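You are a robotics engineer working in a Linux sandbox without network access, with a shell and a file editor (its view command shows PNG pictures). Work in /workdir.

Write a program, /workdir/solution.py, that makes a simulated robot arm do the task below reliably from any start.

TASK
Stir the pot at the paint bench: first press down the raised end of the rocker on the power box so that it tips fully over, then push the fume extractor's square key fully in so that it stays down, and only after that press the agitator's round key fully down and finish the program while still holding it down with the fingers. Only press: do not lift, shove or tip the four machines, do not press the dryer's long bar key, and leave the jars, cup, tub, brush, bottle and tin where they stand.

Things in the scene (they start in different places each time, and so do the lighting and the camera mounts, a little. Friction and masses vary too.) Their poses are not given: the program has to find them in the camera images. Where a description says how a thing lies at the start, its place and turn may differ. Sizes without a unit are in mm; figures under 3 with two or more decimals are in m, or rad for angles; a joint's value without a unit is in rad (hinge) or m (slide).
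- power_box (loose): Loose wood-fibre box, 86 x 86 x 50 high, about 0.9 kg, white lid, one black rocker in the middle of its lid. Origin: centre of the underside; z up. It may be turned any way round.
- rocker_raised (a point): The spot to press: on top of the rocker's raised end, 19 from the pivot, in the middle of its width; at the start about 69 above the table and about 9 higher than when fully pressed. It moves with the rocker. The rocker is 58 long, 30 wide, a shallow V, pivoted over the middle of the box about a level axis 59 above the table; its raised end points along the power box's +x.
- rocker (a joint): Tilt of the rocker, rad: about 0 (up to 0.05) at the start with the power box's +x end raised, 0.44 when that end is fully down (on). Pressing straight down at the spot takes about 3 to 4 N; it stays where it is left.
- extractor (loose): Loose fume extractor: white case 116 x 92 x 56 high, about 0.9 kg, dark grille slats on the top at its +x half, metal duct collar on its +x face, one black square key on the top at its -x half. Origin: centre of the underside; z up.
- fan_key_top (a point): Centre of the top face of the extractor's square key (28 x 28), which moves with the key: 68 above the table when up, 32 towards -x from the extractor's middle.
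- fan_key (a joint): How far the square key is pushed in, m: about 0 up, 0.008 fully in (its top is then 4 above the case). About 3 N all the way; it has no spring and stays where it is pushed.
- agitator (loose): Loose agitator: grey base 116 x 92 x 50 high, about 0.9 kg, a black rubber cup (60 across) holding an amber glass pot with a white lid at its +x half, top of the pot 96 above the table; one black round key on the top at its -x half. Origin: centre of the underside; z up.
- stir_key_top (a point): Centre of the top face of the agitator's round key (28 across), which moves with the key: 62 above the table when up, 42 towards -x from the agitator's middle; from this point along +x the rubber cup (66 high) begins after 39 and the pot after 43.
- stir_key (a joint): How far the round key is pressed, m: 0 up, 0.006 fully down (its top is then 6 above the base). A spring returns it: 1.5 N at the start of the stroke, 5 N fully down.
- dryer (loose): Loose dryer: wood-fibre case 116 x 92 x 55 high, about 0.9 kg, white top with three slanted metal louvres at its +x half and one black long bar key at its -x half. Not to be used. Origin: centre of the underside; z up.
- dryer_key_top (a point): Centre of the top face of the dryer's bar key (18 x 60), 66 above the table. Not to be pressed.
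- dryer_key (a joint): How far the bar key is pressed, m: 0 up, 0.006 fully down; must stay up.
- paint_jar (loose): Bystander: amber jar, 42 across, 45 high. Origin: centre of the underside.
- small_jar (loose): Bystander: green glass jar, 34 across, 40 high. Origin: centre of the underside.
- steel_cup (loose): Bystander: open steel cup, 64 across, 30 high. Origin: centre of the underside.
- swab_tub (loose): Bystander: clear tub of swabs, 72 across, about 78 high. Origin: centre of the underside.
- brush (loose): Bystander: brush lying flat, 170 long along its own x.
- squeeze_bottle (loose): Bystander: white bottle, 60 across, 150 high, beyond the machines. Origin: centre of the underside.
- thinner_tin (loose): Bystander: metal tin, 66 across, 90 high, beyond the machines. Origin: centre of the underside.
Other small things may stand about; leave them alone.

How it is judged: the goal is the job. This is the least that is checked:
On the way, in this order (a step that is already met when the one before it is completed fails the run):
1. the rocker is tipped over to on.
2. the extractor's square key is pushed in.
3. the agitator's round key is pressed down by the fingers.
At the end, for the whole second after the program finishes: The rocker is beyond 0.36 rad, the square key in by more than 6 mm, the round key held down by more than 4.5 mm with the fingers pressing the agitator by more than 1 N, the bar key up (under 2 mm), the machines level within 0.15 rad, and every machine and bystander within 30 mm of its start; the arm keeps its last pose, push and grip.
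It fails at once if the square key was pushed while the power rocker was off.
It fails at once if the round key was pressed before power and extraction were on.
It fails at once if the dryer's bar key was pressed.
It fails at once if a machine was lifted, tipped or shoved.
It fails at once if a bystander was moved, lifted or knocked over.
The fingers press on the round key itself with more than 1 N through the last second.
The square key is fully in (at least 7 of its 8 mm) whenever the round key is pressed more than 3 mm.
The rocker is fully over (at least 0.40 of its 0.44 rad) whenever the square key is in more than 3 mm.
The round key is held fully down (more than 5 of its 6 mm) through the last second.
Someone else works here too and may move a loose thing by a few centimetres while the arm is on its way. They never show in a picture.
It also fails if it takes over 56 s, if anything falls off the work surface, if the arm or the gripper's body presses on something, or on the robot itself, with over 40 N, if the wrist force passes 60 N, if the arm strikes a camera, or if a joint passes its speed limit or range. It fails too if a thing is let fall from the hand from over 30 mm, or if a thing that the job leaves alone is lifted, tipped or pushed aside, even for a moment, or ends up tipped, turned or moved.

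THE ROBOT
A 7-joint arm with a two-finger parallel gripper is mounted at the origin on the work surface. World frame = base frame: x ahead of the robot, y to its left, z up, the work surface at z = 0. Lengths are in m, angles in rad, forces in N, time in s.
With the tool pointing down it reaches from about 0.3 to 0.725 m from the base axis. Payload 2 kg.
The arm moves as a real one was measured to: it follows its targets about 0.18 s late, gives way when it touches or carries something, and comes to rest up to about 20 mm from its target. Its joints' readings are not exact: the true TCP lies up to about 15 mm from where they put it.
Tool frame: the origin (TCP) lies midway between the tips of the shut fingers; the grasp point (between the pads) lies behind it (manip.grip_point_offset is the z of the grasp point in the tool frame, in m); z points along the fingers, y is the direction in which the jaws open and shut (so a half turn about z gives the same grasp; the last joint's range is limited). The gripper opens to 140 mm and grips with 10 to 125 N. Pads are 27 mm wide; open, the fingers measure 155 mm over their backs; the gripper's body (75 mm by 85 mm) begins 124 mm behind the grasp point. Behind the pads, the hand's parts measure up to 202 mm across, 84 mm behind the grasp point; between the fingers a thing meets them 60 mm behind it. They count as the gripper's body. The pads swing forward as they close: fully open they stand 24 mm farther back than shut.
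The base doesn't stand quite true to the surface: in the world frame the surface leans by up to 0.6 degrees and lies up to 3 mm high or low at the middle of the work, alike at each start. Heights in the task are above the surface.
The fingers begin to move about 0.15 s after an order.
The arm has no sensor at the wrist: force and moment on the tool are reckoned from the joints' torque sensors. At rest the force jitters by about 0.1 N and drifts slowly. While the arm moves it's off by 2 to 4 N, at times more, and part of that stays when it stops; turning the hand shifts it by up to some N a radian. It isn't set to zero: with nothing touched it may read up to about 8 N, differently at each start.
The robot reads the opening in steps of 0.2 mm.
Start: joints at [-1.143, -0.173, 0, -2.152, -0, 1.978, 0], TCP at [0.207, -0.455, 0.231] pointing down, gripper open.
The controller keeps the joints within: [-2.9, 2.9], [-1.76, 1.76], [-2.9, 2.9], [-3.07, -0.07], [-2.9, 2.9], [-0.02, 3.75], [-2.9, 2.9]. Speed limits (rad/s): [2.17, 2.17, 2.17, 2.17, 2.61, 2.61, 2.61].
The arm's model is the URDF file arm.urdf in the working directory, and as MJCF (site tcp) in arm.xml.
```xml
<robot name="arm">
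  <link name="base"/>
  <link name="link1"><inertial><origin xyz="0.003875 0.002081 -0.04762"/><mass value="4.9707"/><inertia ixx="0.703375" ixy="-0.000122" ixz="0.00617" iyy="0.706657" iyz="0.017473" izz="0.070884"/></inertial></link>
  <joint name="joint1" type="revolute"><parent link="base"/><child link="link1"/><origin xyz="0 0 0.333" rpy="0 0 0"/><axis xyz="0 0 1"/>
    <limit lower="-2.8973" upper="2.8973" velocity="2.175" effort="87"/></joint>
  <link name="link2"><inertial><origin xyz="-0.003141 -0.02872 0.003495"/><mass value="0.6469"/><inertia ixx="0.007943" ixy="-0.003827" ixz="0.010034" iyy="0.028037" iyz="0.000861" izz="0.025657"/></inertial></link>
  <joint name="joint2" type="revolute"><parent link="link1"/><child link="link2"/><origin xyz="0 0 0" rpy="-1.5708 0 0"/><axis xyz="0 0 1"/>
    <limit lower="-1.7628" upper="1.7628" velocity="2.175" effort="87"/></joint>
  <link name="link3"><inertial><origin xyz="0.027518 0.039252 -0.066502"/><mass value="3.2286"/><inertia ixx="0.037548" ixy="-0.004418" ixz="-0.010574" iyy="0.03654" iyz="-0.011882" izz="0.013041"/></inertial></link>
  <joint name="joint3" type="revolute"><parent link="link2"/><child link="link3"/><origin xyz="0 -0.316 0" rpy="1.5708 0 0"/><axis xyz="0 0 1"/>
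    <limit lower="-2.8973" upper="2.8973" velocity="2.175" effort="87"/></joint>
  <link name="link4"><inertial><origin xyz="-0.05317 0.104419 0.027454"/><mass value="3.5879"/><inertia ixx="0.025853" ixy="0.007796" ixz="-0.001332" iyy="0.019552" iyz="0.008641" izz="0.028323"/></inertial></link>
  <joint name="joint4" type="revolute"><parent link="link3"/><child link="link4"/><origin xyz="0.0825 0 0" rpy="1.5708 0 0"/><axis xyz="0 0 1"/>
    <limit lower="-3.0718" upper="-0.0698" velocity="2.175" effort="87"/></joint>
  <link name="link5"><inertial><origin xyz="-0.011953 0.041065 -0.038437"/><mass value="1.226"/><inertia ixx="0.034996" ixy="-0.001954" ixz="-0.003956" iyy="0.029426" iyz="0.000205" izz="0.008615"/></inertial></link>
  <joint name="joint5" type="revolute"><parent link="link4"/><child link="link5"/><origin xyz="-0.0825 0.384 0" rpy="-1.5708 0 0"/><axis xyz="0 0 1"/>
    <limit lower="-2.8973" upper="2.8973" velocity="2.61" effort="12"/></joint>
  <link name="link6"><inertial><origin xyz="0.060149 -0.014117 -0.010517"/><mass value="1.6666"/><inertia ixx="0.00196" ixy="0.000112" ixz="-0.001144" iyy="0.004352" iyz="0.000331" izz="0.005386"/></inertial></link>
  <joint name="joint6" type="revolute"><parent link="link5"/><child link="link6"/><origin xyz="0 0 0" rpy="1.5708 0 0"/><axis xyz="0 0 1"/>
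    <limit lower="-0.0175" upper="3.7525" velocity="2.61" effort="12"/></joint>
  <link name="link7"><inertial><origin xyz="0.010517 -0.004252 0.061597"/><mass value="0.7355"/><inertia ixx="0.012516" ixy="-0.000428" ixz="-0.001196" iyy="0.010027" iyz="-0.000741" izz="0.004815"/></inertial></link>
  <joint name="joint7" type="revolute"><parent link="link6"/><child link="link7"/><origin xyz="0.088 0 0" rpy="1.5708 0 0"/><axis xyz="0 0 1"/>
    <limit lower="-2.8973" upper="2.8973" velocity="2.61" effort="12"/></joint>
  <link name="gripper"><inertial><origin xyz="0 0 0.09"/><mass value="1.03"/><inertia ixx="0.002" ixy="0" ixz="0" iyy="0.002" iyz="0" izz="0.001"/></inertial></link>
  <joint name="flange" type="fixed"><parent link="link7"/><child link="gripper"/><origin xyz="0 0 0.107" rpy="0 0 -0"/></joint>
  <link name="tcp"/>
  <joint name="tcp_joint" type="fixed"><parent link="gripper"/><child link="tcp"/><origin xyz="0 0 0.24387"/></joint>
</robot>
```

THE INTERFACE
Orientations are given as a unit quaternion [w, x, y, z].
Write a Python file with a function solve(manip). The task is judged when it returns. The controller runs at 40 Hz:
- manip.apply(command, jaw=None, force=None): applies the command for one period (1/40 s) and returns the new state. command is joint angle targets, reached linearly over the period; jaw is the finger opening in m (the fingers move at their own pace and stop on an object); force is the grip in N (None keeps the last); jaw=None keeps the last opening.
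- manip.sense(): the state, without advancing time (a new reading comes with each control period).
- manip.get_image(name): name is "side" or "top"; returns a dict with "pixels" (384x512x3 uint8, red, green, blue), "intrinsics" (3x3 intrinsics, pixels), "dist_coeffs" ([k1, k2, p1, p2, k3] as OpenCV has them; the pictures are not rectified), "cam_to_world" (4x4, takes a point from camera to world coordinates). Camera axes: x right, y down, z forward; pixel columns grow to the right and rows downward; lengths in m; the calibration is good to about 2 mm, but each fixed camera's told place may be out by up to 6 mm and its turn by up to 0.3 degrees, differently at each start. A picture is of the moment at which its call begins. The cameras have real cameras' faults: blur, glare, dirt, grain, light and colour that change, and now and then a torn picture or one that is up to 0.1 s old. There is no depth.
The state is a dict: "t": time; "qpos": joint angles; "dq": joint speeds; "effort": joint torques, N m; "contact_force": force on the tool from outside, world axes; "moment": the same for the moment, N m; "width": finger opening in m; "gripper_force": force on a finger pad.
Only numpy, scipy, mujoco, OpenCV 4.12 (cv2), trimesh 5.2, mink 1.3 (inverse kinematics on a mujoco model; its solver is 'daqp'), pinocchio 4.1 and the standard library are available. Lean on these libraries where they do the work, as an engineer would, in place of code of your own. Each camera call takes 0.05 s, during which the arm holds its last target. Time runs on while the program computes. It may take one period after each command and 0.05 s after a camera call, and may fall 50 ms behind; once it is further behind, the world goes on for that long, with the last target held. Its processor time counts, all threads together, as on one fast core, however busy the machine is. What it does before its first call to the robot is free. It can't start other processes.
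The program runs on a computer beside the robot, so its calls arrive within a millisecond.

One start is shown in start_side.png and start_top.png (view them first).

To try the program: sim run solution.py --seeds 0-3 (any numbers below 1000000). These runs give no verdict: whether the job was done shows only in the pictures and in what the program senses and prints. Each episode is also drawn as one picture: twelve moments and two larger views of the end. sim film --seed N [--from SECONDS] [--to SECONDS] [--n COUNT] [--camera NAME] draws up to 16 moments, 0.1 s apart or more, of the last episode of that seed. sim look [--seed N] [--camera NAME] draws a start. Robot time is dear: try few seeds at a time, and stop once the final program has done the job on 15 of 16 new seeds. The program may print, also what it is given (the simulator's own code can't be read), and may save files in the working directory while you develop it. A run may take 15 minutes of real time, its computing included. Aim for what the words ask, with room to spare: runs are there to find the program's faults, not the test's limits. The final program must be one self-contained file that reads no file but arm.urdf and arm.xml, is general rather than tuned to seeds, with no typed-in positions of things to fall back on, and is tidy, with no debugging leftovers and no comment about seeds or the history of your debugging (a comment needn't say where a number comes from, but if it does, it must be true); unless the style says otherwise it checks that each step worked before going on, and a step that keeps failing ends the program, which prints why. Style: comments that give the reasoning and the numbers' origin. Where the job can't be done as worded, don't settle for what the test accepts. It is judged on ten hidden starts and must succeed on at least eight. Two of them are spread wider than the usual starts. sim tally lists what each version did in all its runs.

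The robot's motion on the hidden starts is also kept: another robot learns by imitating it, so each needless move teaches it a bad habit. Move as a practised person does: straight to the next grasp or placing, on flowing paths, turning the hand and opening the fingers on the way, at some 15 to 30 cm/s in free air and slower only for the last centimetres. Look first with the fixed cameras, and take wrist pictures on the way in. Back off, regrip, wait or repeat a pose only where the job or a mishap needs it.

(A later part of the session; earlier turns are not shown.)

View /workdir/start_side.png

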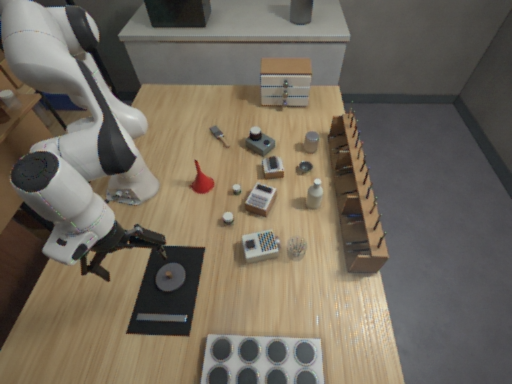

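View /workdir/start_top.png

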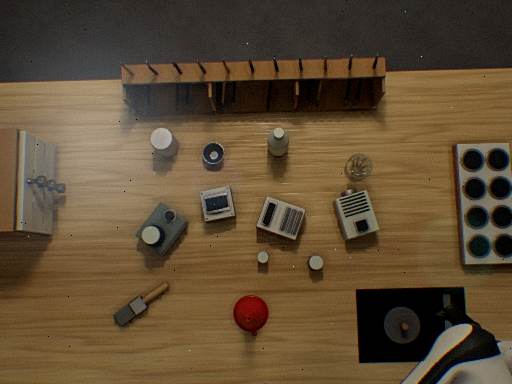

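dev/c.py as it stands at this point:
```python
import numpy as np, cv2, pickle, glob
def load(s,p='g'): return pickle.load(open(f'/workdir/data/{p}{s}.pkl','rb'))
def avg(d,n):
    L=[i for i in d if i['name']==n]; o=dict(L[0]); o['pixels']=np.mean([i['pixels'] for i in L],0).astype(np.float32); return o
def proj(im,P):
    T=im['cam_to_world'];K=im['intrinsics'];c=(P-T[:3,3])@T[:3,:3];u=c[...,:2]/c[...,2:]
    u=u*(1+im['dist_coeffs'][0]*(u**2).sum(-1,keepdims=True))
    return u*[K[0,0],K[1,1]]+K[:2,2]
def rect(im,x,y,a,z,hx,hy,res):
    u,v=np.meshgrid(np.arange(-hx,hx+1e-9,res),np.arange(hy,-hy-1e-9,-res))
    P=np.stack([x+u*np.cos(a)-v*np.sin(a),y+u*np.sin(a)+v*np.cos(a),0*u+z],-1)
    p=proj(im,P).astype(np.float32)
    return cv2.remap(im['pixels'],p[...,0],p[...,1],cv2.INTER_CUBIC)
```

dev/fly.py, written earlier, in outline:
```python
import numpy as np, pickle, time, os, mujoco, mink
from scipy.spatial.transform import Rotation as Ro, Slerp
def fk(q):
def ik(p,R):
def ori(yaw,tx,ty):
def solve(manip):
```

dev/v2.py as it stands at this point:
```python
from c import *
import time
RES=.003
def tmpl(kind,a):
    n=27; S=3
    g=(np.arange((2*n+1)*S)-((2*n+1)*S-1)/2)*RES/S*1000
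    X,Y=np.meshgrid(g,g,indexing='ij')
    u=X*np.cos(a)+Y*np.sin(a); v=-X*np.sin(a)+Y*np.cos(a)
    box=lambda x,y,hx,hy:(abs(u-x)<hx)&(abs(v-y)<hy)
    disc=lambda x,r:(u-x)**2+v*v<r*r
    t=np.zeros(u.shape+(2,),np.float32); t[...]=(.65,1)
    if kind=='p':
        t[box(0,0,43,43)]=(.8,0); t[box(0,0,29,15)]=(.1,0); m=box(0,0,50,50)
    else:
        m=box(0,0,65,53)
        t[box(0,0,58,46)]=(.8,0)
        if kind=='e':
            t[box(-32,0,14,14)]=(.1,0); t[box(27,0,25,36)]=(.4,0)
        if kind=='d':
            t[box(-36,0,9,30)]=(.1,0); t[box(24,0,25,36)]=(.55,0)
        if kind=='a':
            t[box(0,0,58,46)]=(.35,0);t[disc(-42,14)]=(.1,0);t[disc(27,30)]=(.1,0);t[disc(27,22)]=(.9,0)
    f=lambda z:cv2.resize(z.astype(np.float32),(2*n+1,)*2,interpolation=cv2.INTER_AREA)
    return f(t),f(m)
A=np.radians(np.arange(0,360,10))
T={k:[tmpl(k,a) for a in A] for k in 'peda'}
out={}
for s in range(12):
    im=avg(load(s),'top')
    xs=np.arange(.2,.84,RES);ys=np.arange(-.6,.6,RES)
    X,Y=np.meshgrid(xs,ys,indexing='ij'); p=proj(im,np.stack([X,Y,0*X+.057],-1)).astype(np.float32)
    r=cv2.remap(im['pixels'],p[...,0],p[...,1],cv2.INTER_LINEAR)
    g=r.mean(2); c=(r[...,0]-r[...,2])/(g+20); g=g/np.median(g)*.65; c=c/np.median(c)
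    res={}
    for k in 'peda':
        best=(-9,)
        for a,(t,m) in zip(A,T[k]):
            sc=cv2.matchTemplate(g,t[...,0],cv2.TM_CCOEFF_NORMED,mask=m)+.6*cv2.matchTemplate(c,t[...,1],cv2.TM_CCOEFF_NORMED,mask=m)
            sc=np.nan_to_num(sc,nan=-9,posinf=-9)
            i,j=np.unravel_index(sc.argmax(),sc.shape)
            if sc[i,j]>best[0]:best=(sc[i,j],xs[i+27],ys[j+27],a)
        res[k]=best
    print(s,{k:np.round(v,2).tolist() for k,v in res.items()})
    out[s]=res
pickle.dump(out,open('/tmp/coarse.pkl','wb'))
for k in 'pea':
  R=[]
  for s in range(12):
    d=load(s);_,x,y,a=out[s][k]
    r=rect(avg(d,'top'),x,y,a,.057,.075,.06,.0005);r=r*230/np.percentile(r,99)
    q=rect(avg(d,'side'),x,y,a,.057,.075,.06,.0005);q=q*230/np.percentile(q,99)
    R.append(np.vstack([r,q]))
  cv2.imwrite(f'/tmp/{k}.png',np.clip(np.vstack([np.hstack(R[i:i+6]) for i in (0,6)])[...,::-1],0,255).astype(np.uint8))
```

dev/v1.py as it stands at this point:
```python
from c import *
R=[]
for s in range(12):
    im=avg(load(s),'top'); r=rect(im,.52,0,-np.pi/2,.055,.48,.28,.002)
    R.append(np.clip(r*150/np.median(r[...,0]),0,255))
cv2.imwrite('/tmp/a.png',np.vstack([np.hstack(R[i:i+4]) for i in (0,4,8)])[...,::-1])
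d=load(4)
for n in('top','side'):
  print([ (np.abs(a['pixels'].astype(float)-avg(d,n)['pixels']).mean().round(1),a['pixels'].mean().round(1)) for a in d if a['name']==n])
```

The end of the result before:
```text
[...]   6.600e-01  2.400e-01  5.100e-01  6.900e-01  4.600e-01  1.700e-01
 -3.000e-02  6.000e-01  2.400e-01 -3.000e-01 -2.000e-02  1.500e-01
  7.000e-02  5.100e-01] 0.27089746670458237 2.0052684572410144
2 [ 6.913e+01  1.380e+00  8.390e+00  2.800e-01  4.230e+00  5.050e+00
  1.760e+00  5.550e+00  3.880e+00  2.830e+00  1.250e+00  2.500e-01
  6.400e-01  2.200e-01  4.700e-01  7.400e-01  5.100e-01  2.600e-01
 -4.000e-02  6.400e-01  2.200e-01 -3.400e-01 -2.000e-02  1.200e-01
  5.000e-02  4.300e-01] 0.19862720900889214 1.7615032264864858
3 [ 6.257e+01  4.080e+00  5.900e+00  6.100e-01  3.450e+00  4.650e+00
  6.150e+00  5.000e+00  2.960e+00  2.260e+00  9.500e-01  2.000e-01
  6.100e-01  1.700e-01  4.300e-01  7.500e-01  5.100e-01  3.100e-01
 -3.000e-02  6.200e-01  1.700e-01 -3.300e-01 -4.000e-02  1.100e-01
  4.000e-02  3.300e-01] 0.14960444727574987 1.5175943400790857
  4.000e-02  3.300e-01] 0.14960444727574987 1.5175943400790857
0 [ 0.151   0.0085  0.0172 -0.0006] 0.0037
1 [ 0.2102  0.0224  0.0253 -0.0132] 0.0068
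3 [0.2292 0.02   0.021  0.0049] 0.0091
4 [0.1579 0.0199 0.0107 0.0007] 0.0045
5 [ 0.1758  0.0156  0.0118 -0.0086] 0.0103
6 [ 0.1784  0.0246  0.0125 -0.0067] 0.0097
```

```bash
cd /workdir; cat > dev/idn.py <<'E'
from c import *
import fly,mujoco
from scipy.optimize import least_squares
log,ims=load(7,'f')
t=np.array([s['t'] for q,s in log]);Q=np.array([s['qpos'] for q,s in log]);C=np.array([q for q,s in log]);V=np.array([s['dq'] for q,s in log])
m,d=fly.m,fly.d
A=np.gradient(V,t,axis=0)
Ms=[];Js=[];Cs=[]
for i in range(len(t)):
    d.qpos[:]=Q[i];d.qvel[:]=0;mujoco.mj_forward(m,d);g=d.qfrc_bias.copy();d.qvel[:]=V[i];mujoco.mj_forward(m,d);Cs.append(d.qfrc_bias-g)
    J=np.zeros((6,7));mujoco.mj_jacSite(m,d,J[:3],J[3:],0);M=np.zeros((7,7));mujoco.mj_fullM(m,d,M);Ms.append(M);Js.append(J)
Ms,Js,Cs=map(np.array,(Ms,Js,Cs));tau=np.einsum('nij,nj->ni',Ms,A)+Cs
for delay in np.arange(0,.16,.0125):
  e=np.stack([np.interp(t-delay,t,C[:,j]) for j in range(7)],1)-Q
  r=[]
  for j in (0,1,3,4,5,6):
    i=np.abs(V[:,j])>.04;i[:8]=False
    X=np.c_[V[i,j],np.sign(V[i,j]),tau[i,j],np.ones(i.sum())];y=e[i,j];c=np.linalg.lstsq(X,y,rcond=None)[0];r.append((j,c.round(4).tolist(),(X@c-y).std().round(4)))
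  print(round(delay,3),[float(x[2]) for x in r])
  if abs(delay-.05)<.001 or abs(delay-.075)<.001 or abs(delay-.1)<.001:
    for x in r: print('   ',x)
E
python dev/idn.py
```

```text
0.0 [0.0044, 0.0098, 0.0191, 0.0066, 0.0145, 0.012]
0.012 [0.0038, 0.009, 0.0173, 0.0058, 0.0133, 0.0111]
0.025 [0.0033, 0.0084, 0.0156, 0.005, 0.0122, 0.0103]
0.038 [0.0029, 0.0078, 0.0141, 0.0044, 0.0114, 0.0097]
0.05 [0.0025, 0.0073, 0.0126, 0.0038, 0.0107, 0.0092]
    (0, [0.1151, 0.0056, 0.0066, -0.0007], np.float64(0.0025))
    (1, [0.1744, 0.0207, 0.0141, -0.0126], np.float64(0.0073))
    (3, [0.2099, 0.012, 0.0187, 0.0071], np.float64(0.0126))
    (4, [0.1169, 0.0173, 0.0516, 0.0022], np.float64(0.0038))
    (5, [0.1357, 0.0142, 0.0471, -0.0065], np.float64(0.0107))
    (6, [0.1335, 0.0222, 0.1849, -0.0069], np.float64(0.0092))
0.062 [0.0022, 0.0069, 0.0112, 0.0035, 0.0102, 0.0087]
0.075 [0.002, 0.0065, 0.01, 0.0033, 0.0098, 0.0083]
    (0, [0.0947, 0.0046, 0.005, -0.0007], np.float64(0.002))
    (1, [0.1609, 0.019, 0.0108, -0.0124], np.float64(0.0065))
    (3, [0.1864, 0.0123, 0.0115, 0.0064], np.float64(0.01))
    (4, [0.093, 0.0172, 0.0225, 0.002], np.float64(0.0033))
    (5, [0.1113, 0.0142, 0.0199, -0.0068], np.float64(0.0098))
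    (6, [0.1096, 0.0217, 0.0701, -0.0068], np.float64(0.0083))
0.088 [0.0019, 0.0063, 0.0091, 0.0032, 0.0096, 0.008]
0.1 [0.0018, 0.0062, 0.0083, 0.0032, 0.0095, 0.0077]
    (0, [0.0733, 0.0038, 0.0038, -0.0007], np.float64(0.0018))
    (1, [0.1458, 0.0175, 0.0077, -0.0123], np.float64(0.0062))
    (3, [0.1614, 0.0127, 0.0048, 0.0059], np.float64(0.0083))
    (4, [0.0681, 0.0173, -0.0007, 0.0018], np.float64(0.0032))
    (5, [0.0864, 0.014, -0.0033, -0.0071], np.float64(0.0095))
    (6, [0.0849, 0.0216, -0.0222, -0.0067], np.float64(0.0077))
0.112 [0.0018, 0.0061, 0.0078, 0.0033, 0.0095, 0.0075]
0.125 [0.0019, 0.0062, 0.0075, 0.0034, 0.0097, 0.0073]
0.138 [0.0019, 0.0063, 0.0075, 0.0036, 0.0098, 0.0073]
0.15 [0.002, 0.0064, 0.0077, 0.0037, 0.01, 0.0073]
```

```bash
cd /workdir; cat > dev/m.py <<'E'
import numpy as np, cv2
from c import *
cv2.setNumThreads(1)
def prism(outline,z0,z1,top,side,T=None):
    """faces (corners, label), outward = counter-clockwise"""
    o=np.array(outline,float);n=len(o)
    lo,hi=np.c_[o,np.full(n,z0)],np.c_[o,np.full(n,z1)]
    f=[(hi,top),(lo[::-1],side)]
    for i in range(n):
        j=(i+1)%n; f.append((np.array([lo[i],lo[j],hi[j],hi[i]]), side+str(i*4//n) if side.endswith('*') else side))
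    if T is not None: f=[(p@T[0].T+T[1],l) for p,l in f]
    return [(p/1000,l) for p,l in f]
def rc(x0,x1,y0,y1): return [(x0,y0),(x1,y0),(x1,y1),(x0,y1)]
def ci(x,r,y=0,n=16): a=np.arange(n)*2*np.pi/n; return np.c_[x+r*np.cos(a),y+r*np.sin(a)]*1
def roty(a): return np.array([[np.cos(a),0,np.sin(a)],[0,1,0],[-np.sin(a),0,np.cos(a)]])
class Model:
    def __init__(s,tiers,height):
        s.height=height;F=[];s.tier=[];s.cen=[];s.labels=[]
        for k,t in enumerate(tiers):
            for part in t:
                c=np.vstack([p for p,l in part]).mean(0)
                for p,l in part:
                    if l not in s.labels:s.labels.append(l)
                    F.append((p,s.labels.index(l)+1));s.tier.append(k);s.cen.append(c)
        s.P=np.vstack([p for p,l in F]);s.end=np.cumsum([len(p) for p,l in F]);s.st=np.r_[0,s.end[:-1]];s.lab=[l for p,l in F]
        s.N=np.array([np.cross(p[1]-p[0],p[2]-p[1]) for p,l in F]);s.P0=s.P[s.st];s.cen=np.array(s.cen);s.tier=np.array(s.tier)
    def render(s,im,R,p,box,blur,S=6):
        x0,y0,w,h=box
        eye=(im['cam_to_world'][:3,3]-p)@R
        U=np.round(((proj(im,s.P@R.T+p)-(x0,y0)+.5)*S-.5)*16).astype(np.int32)
        L=np.zeros((h*S,w*S),np.uint8)
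        vis=np.einsum('ij,ij->i',s.N,eye-s.P0)>0
        for i in np.lexsort((-np.linalg.norm(s.cen-eye,axis=1),s.tier)):
            if vis[i]: cv2.fillConvexPoly(L,U[s.st[i]:s.end[i]],s.lab[i],8,4)
        n=len(s.labels)+1
        idx=(np.arange(h*S)[:,None]//S*w+np.arange(w*S)//S)*n+L
        C=(np.bincount(idx.ravel(),minlength=h*w*n).reshape(h,w,n)/S/S).astype(np.float32)
        return cv2.GaussianBlur(C,(0,0),blur)
def rz(a): return np.array([[np.cos(a),-np.sin(a),0],[np.sin(a),np.cos(a),0],[0,0,1]])
PD=dict(L=29,W=15,h=2,t=6,up=.42,lo=0.,cx=32,c0=17,c1=22,ch=58,px=33,py=25,lid=3,B=43,sx=36)
def power(g=PD):
    B=g['B']
    body=[prism(rc(-B,B,-B,B),0,50-g['lid'],'lid','wall*')],[prism(rc(-B,B,-B,B),50-g['lid'],50,'lid','rim')]
    flat=[prism(rc(-g['px'],g['px'],-g['py'],g['py']),50,50.5,'plate','plate')]+[prism(ci(a*g['sx'],3,b*g['sx'],6),50,51,'screw','screw') for a in(-1,1) for b in(-1,1)]
    top=[prism(rc(-g['cx'],g['cx'],g['c0'],g['c1']),50,g['ch'],'cheek','cheekside*'),prism(rc(-g['cx'],g['cx'],-g['c1'],-g['c0']),50,g['ch'],'cheek','cheekside*'),
      prism(rc(0,g['L'],-g['W'],g['W']),g['h']-g['t'],g['h'],'up','edge',(roty(-g['up']),(0,0,59))),
      prism(rc(-g['L'],0,-g['W'],g['W']),g['h']-g['t'],g['h'],'down','edge',(roty(g['lo']),(0,0,59)))]
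    return Model([*body,flat,top],.055)
def backp(im,uv,z):
    T=im['cam_to_world'];K=im['intrinsics'];r=np.concatenate([(uv-K[:2,2])/K[0,0],np.ones(uv.shape[:-1]+(1,))],-1)@T[:3,:3].T
    return T[:3,3]+r*((z-T[2,3])/r[...,2:])
BL={'top':.8,'side':1.}
def fit(im,M,pose,it=5,pre=.6,gam=1.,blur=None,show=False,S=6):
    pose=np.array(pose,float);blur=blur or BL[im['name']]
    U=proj(im,M.P@rz(pose[2]).T+(pose[0],pose[1],0));x0,y0=np.floor(U.min(0)-7).astype(int);x1,y1=np.ceil(U.max(0)+7).astype(int)
    I=cv2.GaussianBlur((np.clip(im['pixels'][y0:y1,x0:x1],0,255)/255.).astype(np.float32)**gam,(0,0),pre);h,w=I.shape[:2]
    uv=np.stack(np.meshgrid(np.arange(x0,x1),np.arange(y0,y1)),-1).astype(float);G=backp(im,uv,M.height);u0=proj(im,G)
    ux=(proj(im,G+(1e-3,0,0))-u0)*1e3;uy=(proj(im,G+(0,1e-3,0))-u0)*1e3
    wr=np.ones((h,w),np.float32)
    for k in range(it+1):
        C=M.render(im,rz(pose[2]),np.r_[pose[:2],0],(x0,y0,w,h),blur,S)
        d=G[...,:2]-pose[:2]; ang=np.arctan2(d[...,1],d[...,0])
        if k==0 or it>2:
            W=np.clip(cv2.GaussianBlur(1-C[...,0],(0,0),1.5)*6,0,1)
            bg=np.stack([np.maximum(0,1-np.abs((ang-a+np.pi)%(2*np.pi)-np.pi)/(np.pi/4)) for a in np.arange(8)*np.pi/4],-1)
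        B=np.concatenate([C[...,1:],C[...,:1]*bg],-1).reshape(h*w,-1);Y=I.reshape(-1,3)
        for _ in range(2):
            ww=(W*wr).reshape(-1,1);A=B.T@(B*ww);mu=(Y*ww).sum(0)/ww.sum()
            col=np.linalg.solve(A+.03*np.eye(len(A)),B.T@((Y-mu)*ww))+mu
            Mi=(B@col).reshape(h,w,3).astype(np.float32);r=I-Mi;e=(r**2).sum(-1)
            var=((Y-mu)**2*W.reshape(-1,1)).sum()/W.sum();sc=var*.1
            wr=1/(1+e/sc)
        cost=(W*np.log1p(e/sc)).sum()/W.sum()*.1
        if k==it:break
        gy,gx=np.gradient(Mi,axis=(0,1));ua=-ux*d[...,1:]+uy*d[...,:1]
        J=np.stack([-(gx*f[...,:1]+gy*f[...,1:]) for f in(ux,uy,ua)],-1).reshape(h*w,3,3)
        ww=(W*wr).reshape(-1,1);Jf=J.reshape(h*w,9);Jf=Jf-B@np.linalg.solve(A+.03*np.eye(len(A)),B.T@(Jf*ww));J=Jf.reshape(-1,3);w3=np.repeat(ww,3,0)
        pose+=np.linalg.solve(J.T@(J*w3),J.T@(r.reshape(-1)*w3[:,0]))
    if show:return pose,cost,I,Mi
    return pose,cost
E
cat > dev/v5.py <<'E'
from m import *
import time
co=pickle.load(open('/tmp/coarse.pkl','rb'));M=power();R=[];out={};crop=[]
for s in range(12):
    d=load(s);row=[];txt=''
    top,side=avg(d,'top'),avg(d,'side')
    p0,_=fit(top,M,co[s]['p'][1:]);t0=time.time()
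    c=min([fit(side,M,p0+(a,b,0),it=3) for a in(-.008,0,.008) for b in(-.008,0,.008)],key=lambda r:r[1])[0]
    out[s]=(p0,c)
    for im,p in((top,p0),(side,c)):
        r=[fit(im,M,p+(0,0,f),show=True) for f in(0,np.pi)]
        txt+=f' | {r[0][1]:.4f} {r[1][1]:.4f} {np.log(r[1][1]/r[0][1]):+.3f}'
        g=1/np.percentile(r[0][2],99)
        row+=[cv2.resize(x*g,(200,200),interpolation=cv2.INTER_CUBIC) for x in(r[0][2],r[0][3],r[1][3])]
    print(s,p0.round(3),((c-p0)*1e3).round(1),txt);R.append(np.vstack([np.hstack(row[:3]),np.hstack(row[3:])]))
    r=rect(top,*p0,.052,.055,.055,.00025);crop.append(r/np.percentile(r,90,axis=(0,1)))
pickle.dump(out,open('/tmp/pw.pkl','wb'))
cv2.imwrite('/tmp/a.png',np.clip(np.vstack([np.hstack(R[i:i+3]) for i in (0,3,6,9)])[...,::-1]*255,0,255).astype(np.uint8))
c=np.median(crop,0);c=(c+c[::-1,::-1]+c[::-1]+c[:,::-1])/4
cv2.imwrite('/tmp/b.png',np.clip(cv2.resize(c,None,fx=2,fy=2)[...,::-1]*230,0,255).astype(np.uint8))
E
export OMP_NUM_THREADS=1 OPENBLAS_NUM_THREADS=1; python dev/v5.py
```

View /tmp/a.png

View /tmp/b.png

```text
0 [ 0.602 -0.063  0.151] [-6.4 -1.5  6.4]  | 0.0540 0.0548 +0.015 | 0.0471 0.0522 +0.102
1 [ 0.402 -0.37   1.223] [  5.8 -15.4   4. ]  | 0.0520 0.0547 +0.051 | 0.0241 0.0265 +0.095
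2 [ 0.601 -0.104  1.366] [ -1.6   3.6 -15.6]  | 0.0466 0.0452 -0.029 | 0.0300 0.0291 -0.030
3 [ 0.692 -0.066  1.955] [ 1.1  0.8 -7.5]  | 0.0489 0.0484 -0.009 | 0.0305 0.0270 -0.122
4 [ 0.413 -0.279  0.671] [ 3.5 -5.5  9.8]  | 0.0419 0.0424 +0.012 | 0.0360 0.0302 -0.176
5 [0.629 0.254 2.88 ] [-0.9  1.2 34. ]  | 0.0639 0.0626 -0.020 | 0.0296 0.0278 -0.063
6 [0.434 0.109 1.261] [ 5.6  4.4 21.2]  | 0.0499 0.0481 -0.037 | 0.0309 0.0193 -0.470
7 [0.628 0.129 5.238] [ -1.8   3.8 -19. ]  | 0.0404 0.0406 +0.004 | 0.0308 0.0409 +0.282
8 [0.438 0.055 1.016] [ -1.1  -8.8 -20.9]  | 0.0521 0.0521 -0.000 | 0.0394 0.0279 -0.346
9 [ 0.592 -0.325  2.517] [-9.6 -0.7  9.3]  | 0.0471 0.0488 +0.035 | 0.0295 0.0323 +0.092
10 [ 0.525 -0.162  2.612] [-1.8  6.   1.1]  | 0.0455 0.0472 +0.038 | 0.0226 0.0272 +0.186
11 [ 0.436 -0.     2.132] [ 5.8  3.1 37.5]  | 0.0344 0.0340 -0.011 | 0.0355 0.0325 -0.088
```

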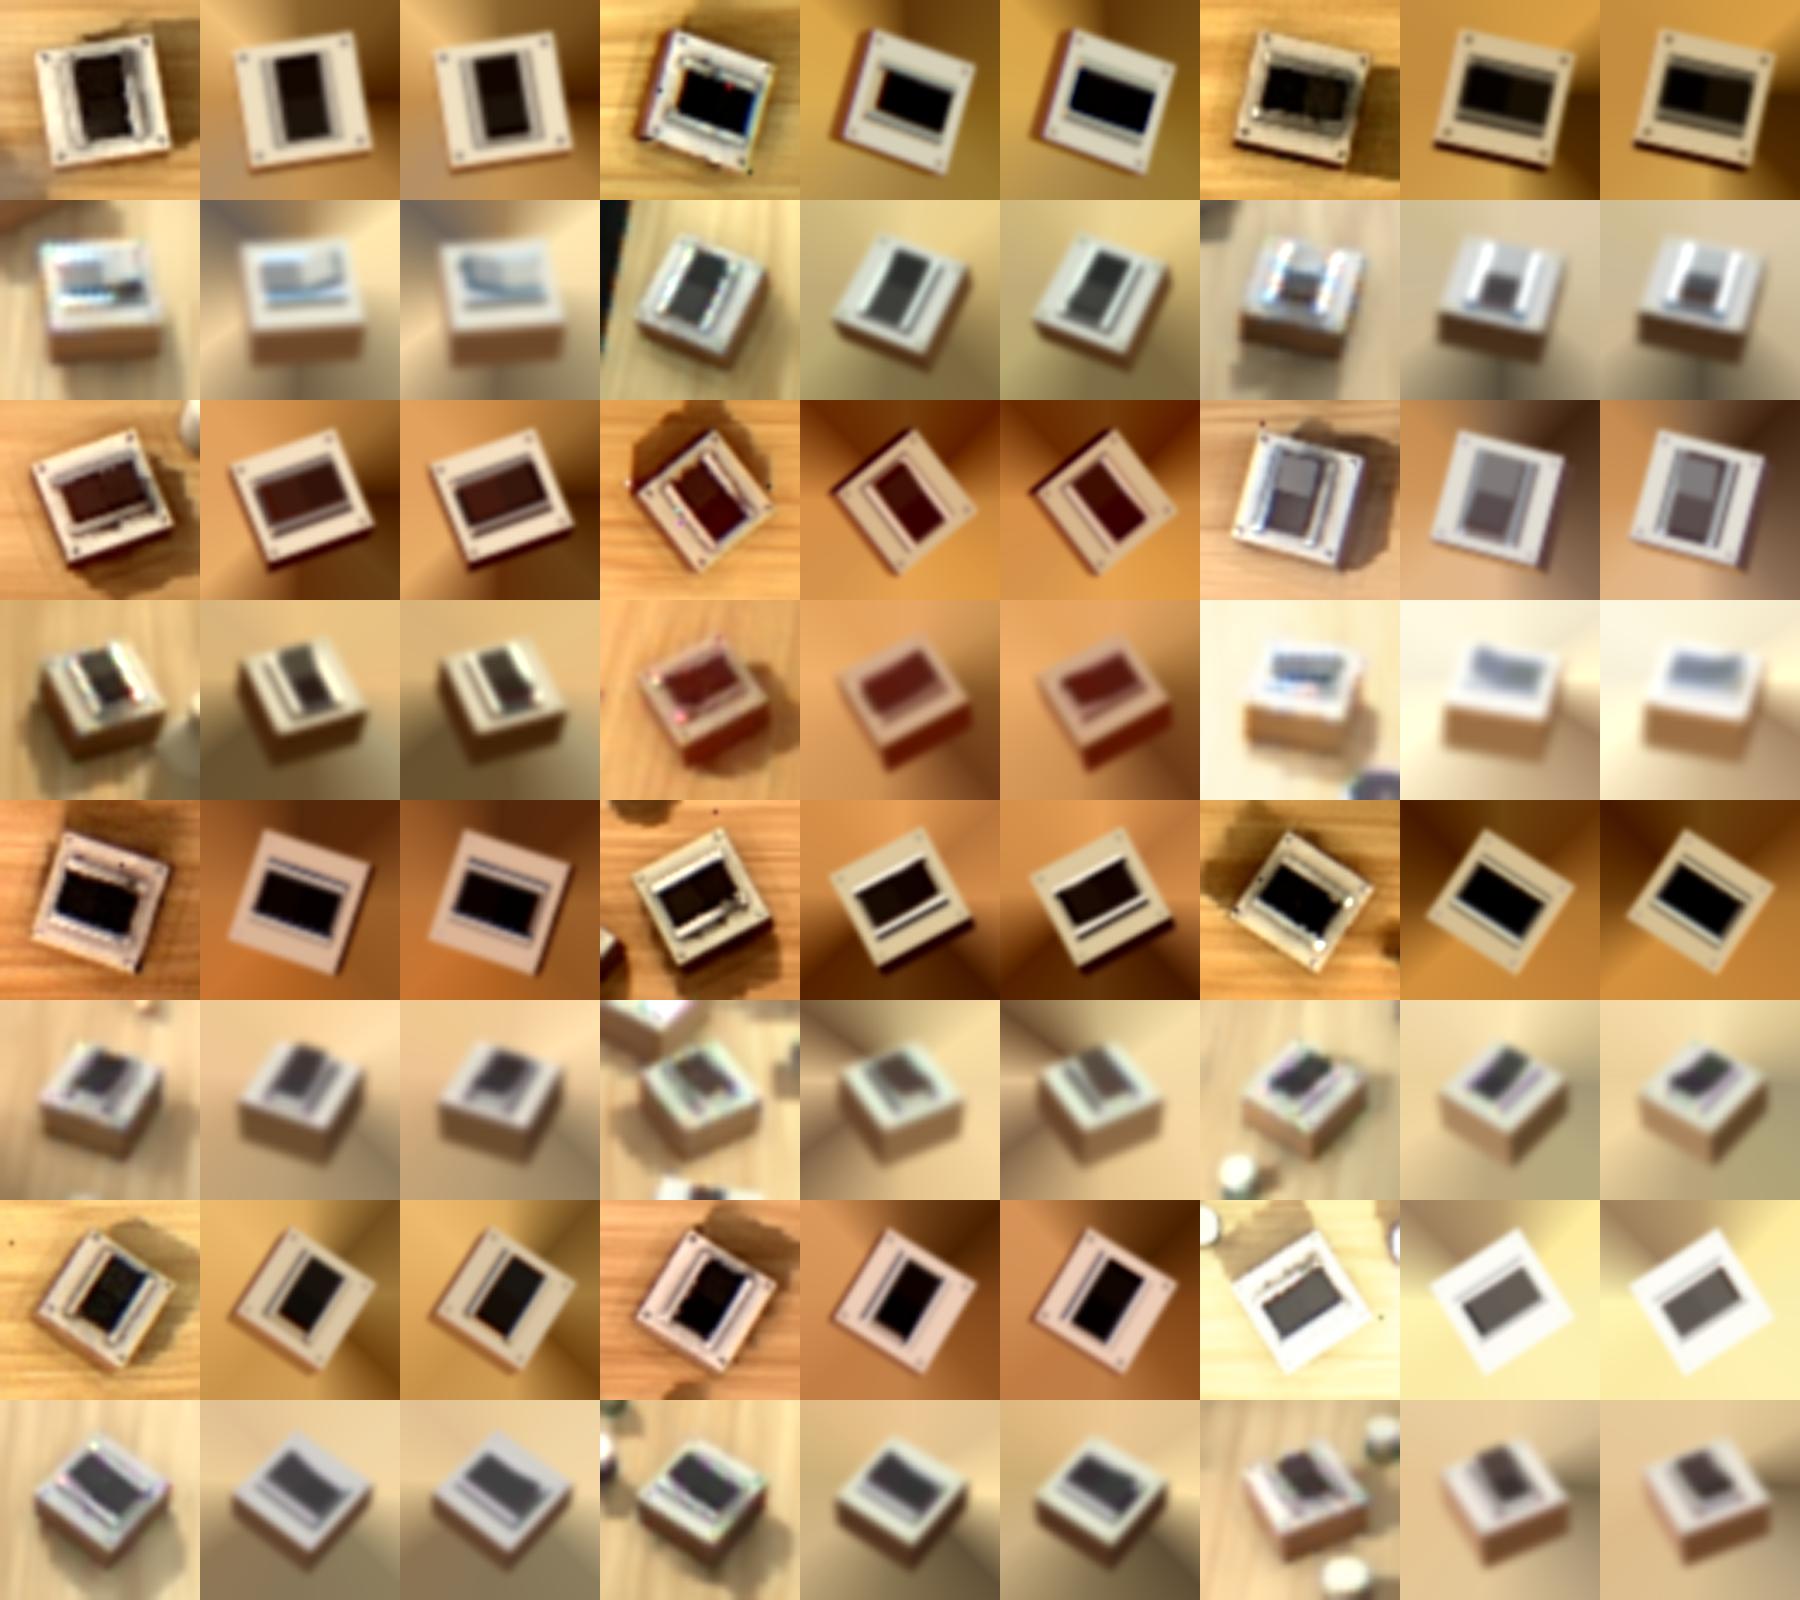

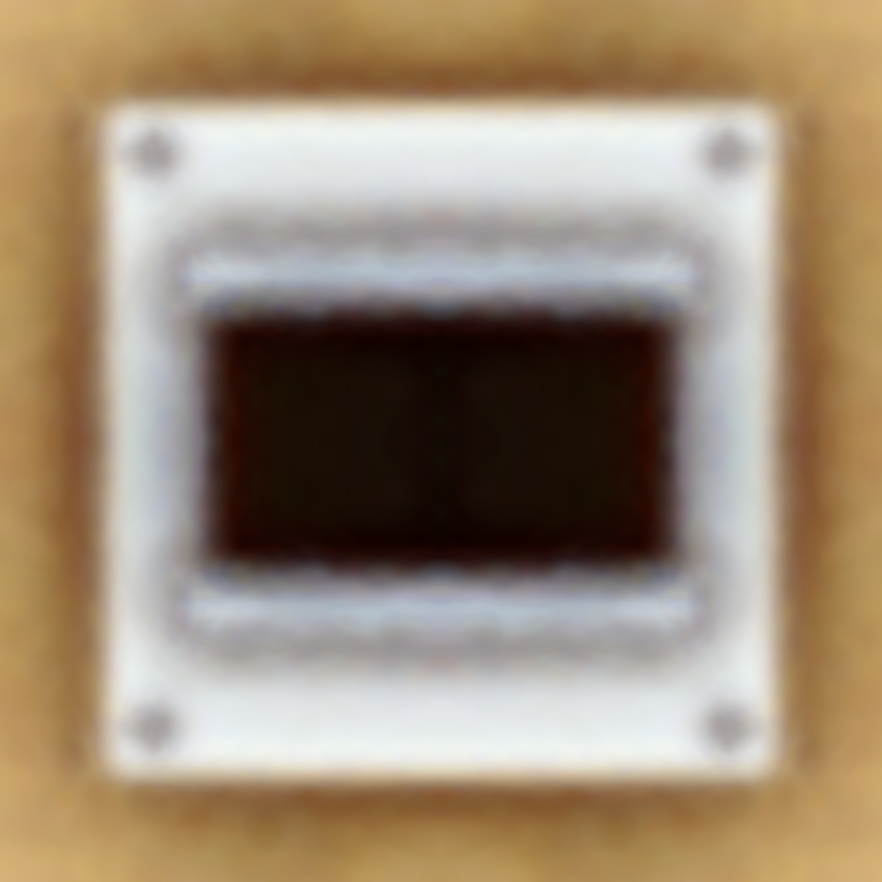

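```bash
cd /workdir; cat > dev/v6.py <<'E'
from m import *
import m,sys
from multiprocessing import Pool
def power2(g):
    B=g['B']
    body=[prism(rc(-B,B,-B,B),0,50-g['lid'],'lid','wall*')],[prism(rc(-B,B,-B,B),50-g['lid'],g['top'],'lid','rim')]
    flat=[prism(ci(a*g['sx'],3,b*g['sx'],6),50,51,'screw','screw') for a in(-1,1) for b in(-1,1)]+[prism(rc(-g['px'],g['px'],-g['py'],g['py']),50,50.1,'plate','plate')]
    X=np.array([[0,0,1],[1,0,0],[0,1,0.]])
    rails=[]
    for sgn in(-1,1):
        a=np.arange(10)*np.pi/5
        r=prism(np.c_[sgn*g['ry']+g['rr']*np.cos(a),g['rz']+g['rr']*np.sin(a)],-g['cx'],g['cx'],'railend','railend',(X,(0,0,0)))
        r=r[:2]+[(p,'rail%d'%min(i,4) if i<8 else 'rail0') for i,(p,l) in enumerate(r[2:])]
        rails.append(r)
    top=rails+[prism(rc(g['x0'],g['L'],-g['W'],g['W']),g['h']-g['t'],g['h'],'up','edge',(roty(-g['up']),(0,0,59))),
      prism(rc(-g['L'],-g['x0'],-g['W'],g['W']),g['h']-g['t'],g['h'],'down','edge',(roty(g['lo']),(0,0,59)))]
    return Model([*body,flat,top],.055)
G=dict(L=29,W=15,h=2,t=6,up=.42,lo=0.,cx=32,ry=21,rr=4.5,rz=54,lid=3,B=43,sx=36,top=50,px=29,py=17,x0=0,bt=.7,bs=1.,gam=1.)
step=dict(L=1,W=.7,h=1,t=1.5,up=.05,lo=.05,cx=1.5,ry=.7,rr=.7,rz=1.5,lid=1,B=.5,px=2,py=2,bt=.1,bs=.1)
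pw=pickle.load(open('/tmp/pw.pkl','rb'));D={s:(avg(load(s),'top'),avg(load(s),'side')) for s in range(12)}
def ev(a):
    g,s,fl=a;M=power2(g)
    return np.array([[fit(im,M,p+(0,0,f),it=2 if len(fl)==1 else 5,blur=g['bt'] if im['name']=='top' else g['bs'],gam=g['gam'])[1] for f in fl] for im,p in zip(D[s],pw[s])])
if __name__=='__main__':
  with Pool(4) as P:
    for rnd in range(4):
        r=np.log(P.map(ev,[(G,s,(0,np.pi)) for s in range(12)]));dd=r[:,:,1]-r[:,:,0];print(dd.T.round(2));fl=np.where(dd.sum(1)>0,0,np.pi)
        f=lambda g:np.log(P.map(ev,[(g,s,(fl[s],)) for s in range(12)])).mean()
        b=f(G)
        if rnd==3:break
        for k in step:
            for sg in(1,-1):
                ok=False
                while True:
                    g=dict(G);g[k]+=sg*step[k]/(1+rnd/2);c=f(g)
                    if c<b-2e-4:b,G,ok=c,g,True
                    else:break
                if ok:break
        print(b,{k:round(v,2) for k,v in G.items()},flush=True)
E
export OMP_NUM_THREADS=1 OPENBLAS_NUM_THREADS=1; time python dev/v6.py
```

```text
[[ 0.05  0.08  0.    0.02 -0.06  0.    0.01 -0.03  0.    0.04  0.04 -0.02]
 [ 0.24  0.05 -0.04 -0.09 -0.2  -0.11 -0.5   0.3  -0.3   0.08  0.15 -0.11]]
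-3.6071866 {'L': 31.0, 'W': 16.4, 'h': 0.0, 't': 6, 'up': 0.42, 'lo': 0.0, 'cx': 32, 'ry': 21, 'rr': 5.9, 'rz': 54, 'lid': 1.0, 'B': 41.5, 'sx': 36, 'top': 50, 'px': 39.0, 'py': 23.0, 'x0': 0, 'bt': 0.8, 'bs': 1.0, 'gam': 1.0}
[[-0.    0.17 -0.04 -0.04 -0.16 -0.06 -0.06  0.05 -0.07  0.18  0.14 -0.07]
 [ 0.18  0.02 -0.03 -0.13 -0.27  0.03 -0.59  0.39 -0.4   0.11  0.25 -0.16]]
-3.6283681 {'L': 30.33, 'W': 16.4, 'h': 0.67, 't': 6, 'up': 0.35, 'lo': 0.0, 'cx': 32, 'ry': 21, 'rr': 6.37, 'rz': 54, 'lid': 0.33, 'B': 41.5, 'sx': 36, 'top': 50, 'px': 39.0, 'py': 24.33, 'x0': 0, 'bt': 0.8, 'bs': 1.0, 'gam': 1.0}
[[ 0.01  0.14 -0.03 -0.07 -0.07 -0.09 -0.05  0.04 -0.04  0.12  0.05 -0.04]
 [ 0.17  0.01 -0.05 -0.15 -0.18 -0.   -0.51  0.39 -0.37  0.08  0.23 -0.07]]
-3.6286173 {'L': 30.33, 'W': 16.4, 'h': 0.67, 't': 5.25, 'up': 0.35, 'lo': 0.0, 'cx': 32, 'ry': 21, 'rr': 6.37, 'rz': 54, 'lid': 0.33, 'B': 41.5, 'sx': 36, 'top': 50, 'px': 39.0, 'py': 24.33, 'x0': 0, 'bt': 0.8, 'bs': 1.0, 'gam': 1.0}
[[ 0.02  0.15 -0.01 -0.07 -0.08 -0.08 -0.04  0.03 -0.04  0.11  0.09 -0.05]
 [ 0.17  0.01 -0.04 -0.14 -0.2   0.   -0.5   0.39 -0.36  0.08  0.22 -0.08]]

real	0m23.993s
user	1m24.914s
sys	0m0.616s
```

View /workdir/pics/film_16_6.png

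```bash
cd /workdir; cat > dev/v7.py <<'E'
from c import *
import fly,sys
R=[]
for sd in (6,7):
  log,ims=load(sd,'f');L=[]
  S=[i for i in ims if i['name']=='side'][1:]
  for k,ax in((5,1),(8,1),(9,1),(1,0),(2,0),(3,0)):
    im=dict(S[2*k]);im['pixels']=(S[2*k]['pixels'].astype(np.float32)+S[2*k+1]['pixels'])/2
    p,Rm=fly.fk(im['q']);u,v=np.meshgrid(np.arange(-.08,.08,.0005),np.arange(-.25,.03,.0005))
    U=proj(im,p+u[...,None]*Rm[:,ax]+v[...,None]*Rm[:,2]).astype(np.float32)
    c=cv2.remap(im['pixels'],U[...,0],U[...,1],cv2.INTER_CUBIC);c=np.clip(c*230/np.percentile(c,95),0,255).astype(np.uint8)
    c[::40,::4]=(0,255,0);c[::4,::40]=(0,255,0);L.append(c)
  R.append(np.hstack(L))
cv2.imwrite('/tmp/a.png',np.vstack(R)[...,::-1])
E
python dev/v7.py
```

View /tmp/a.png

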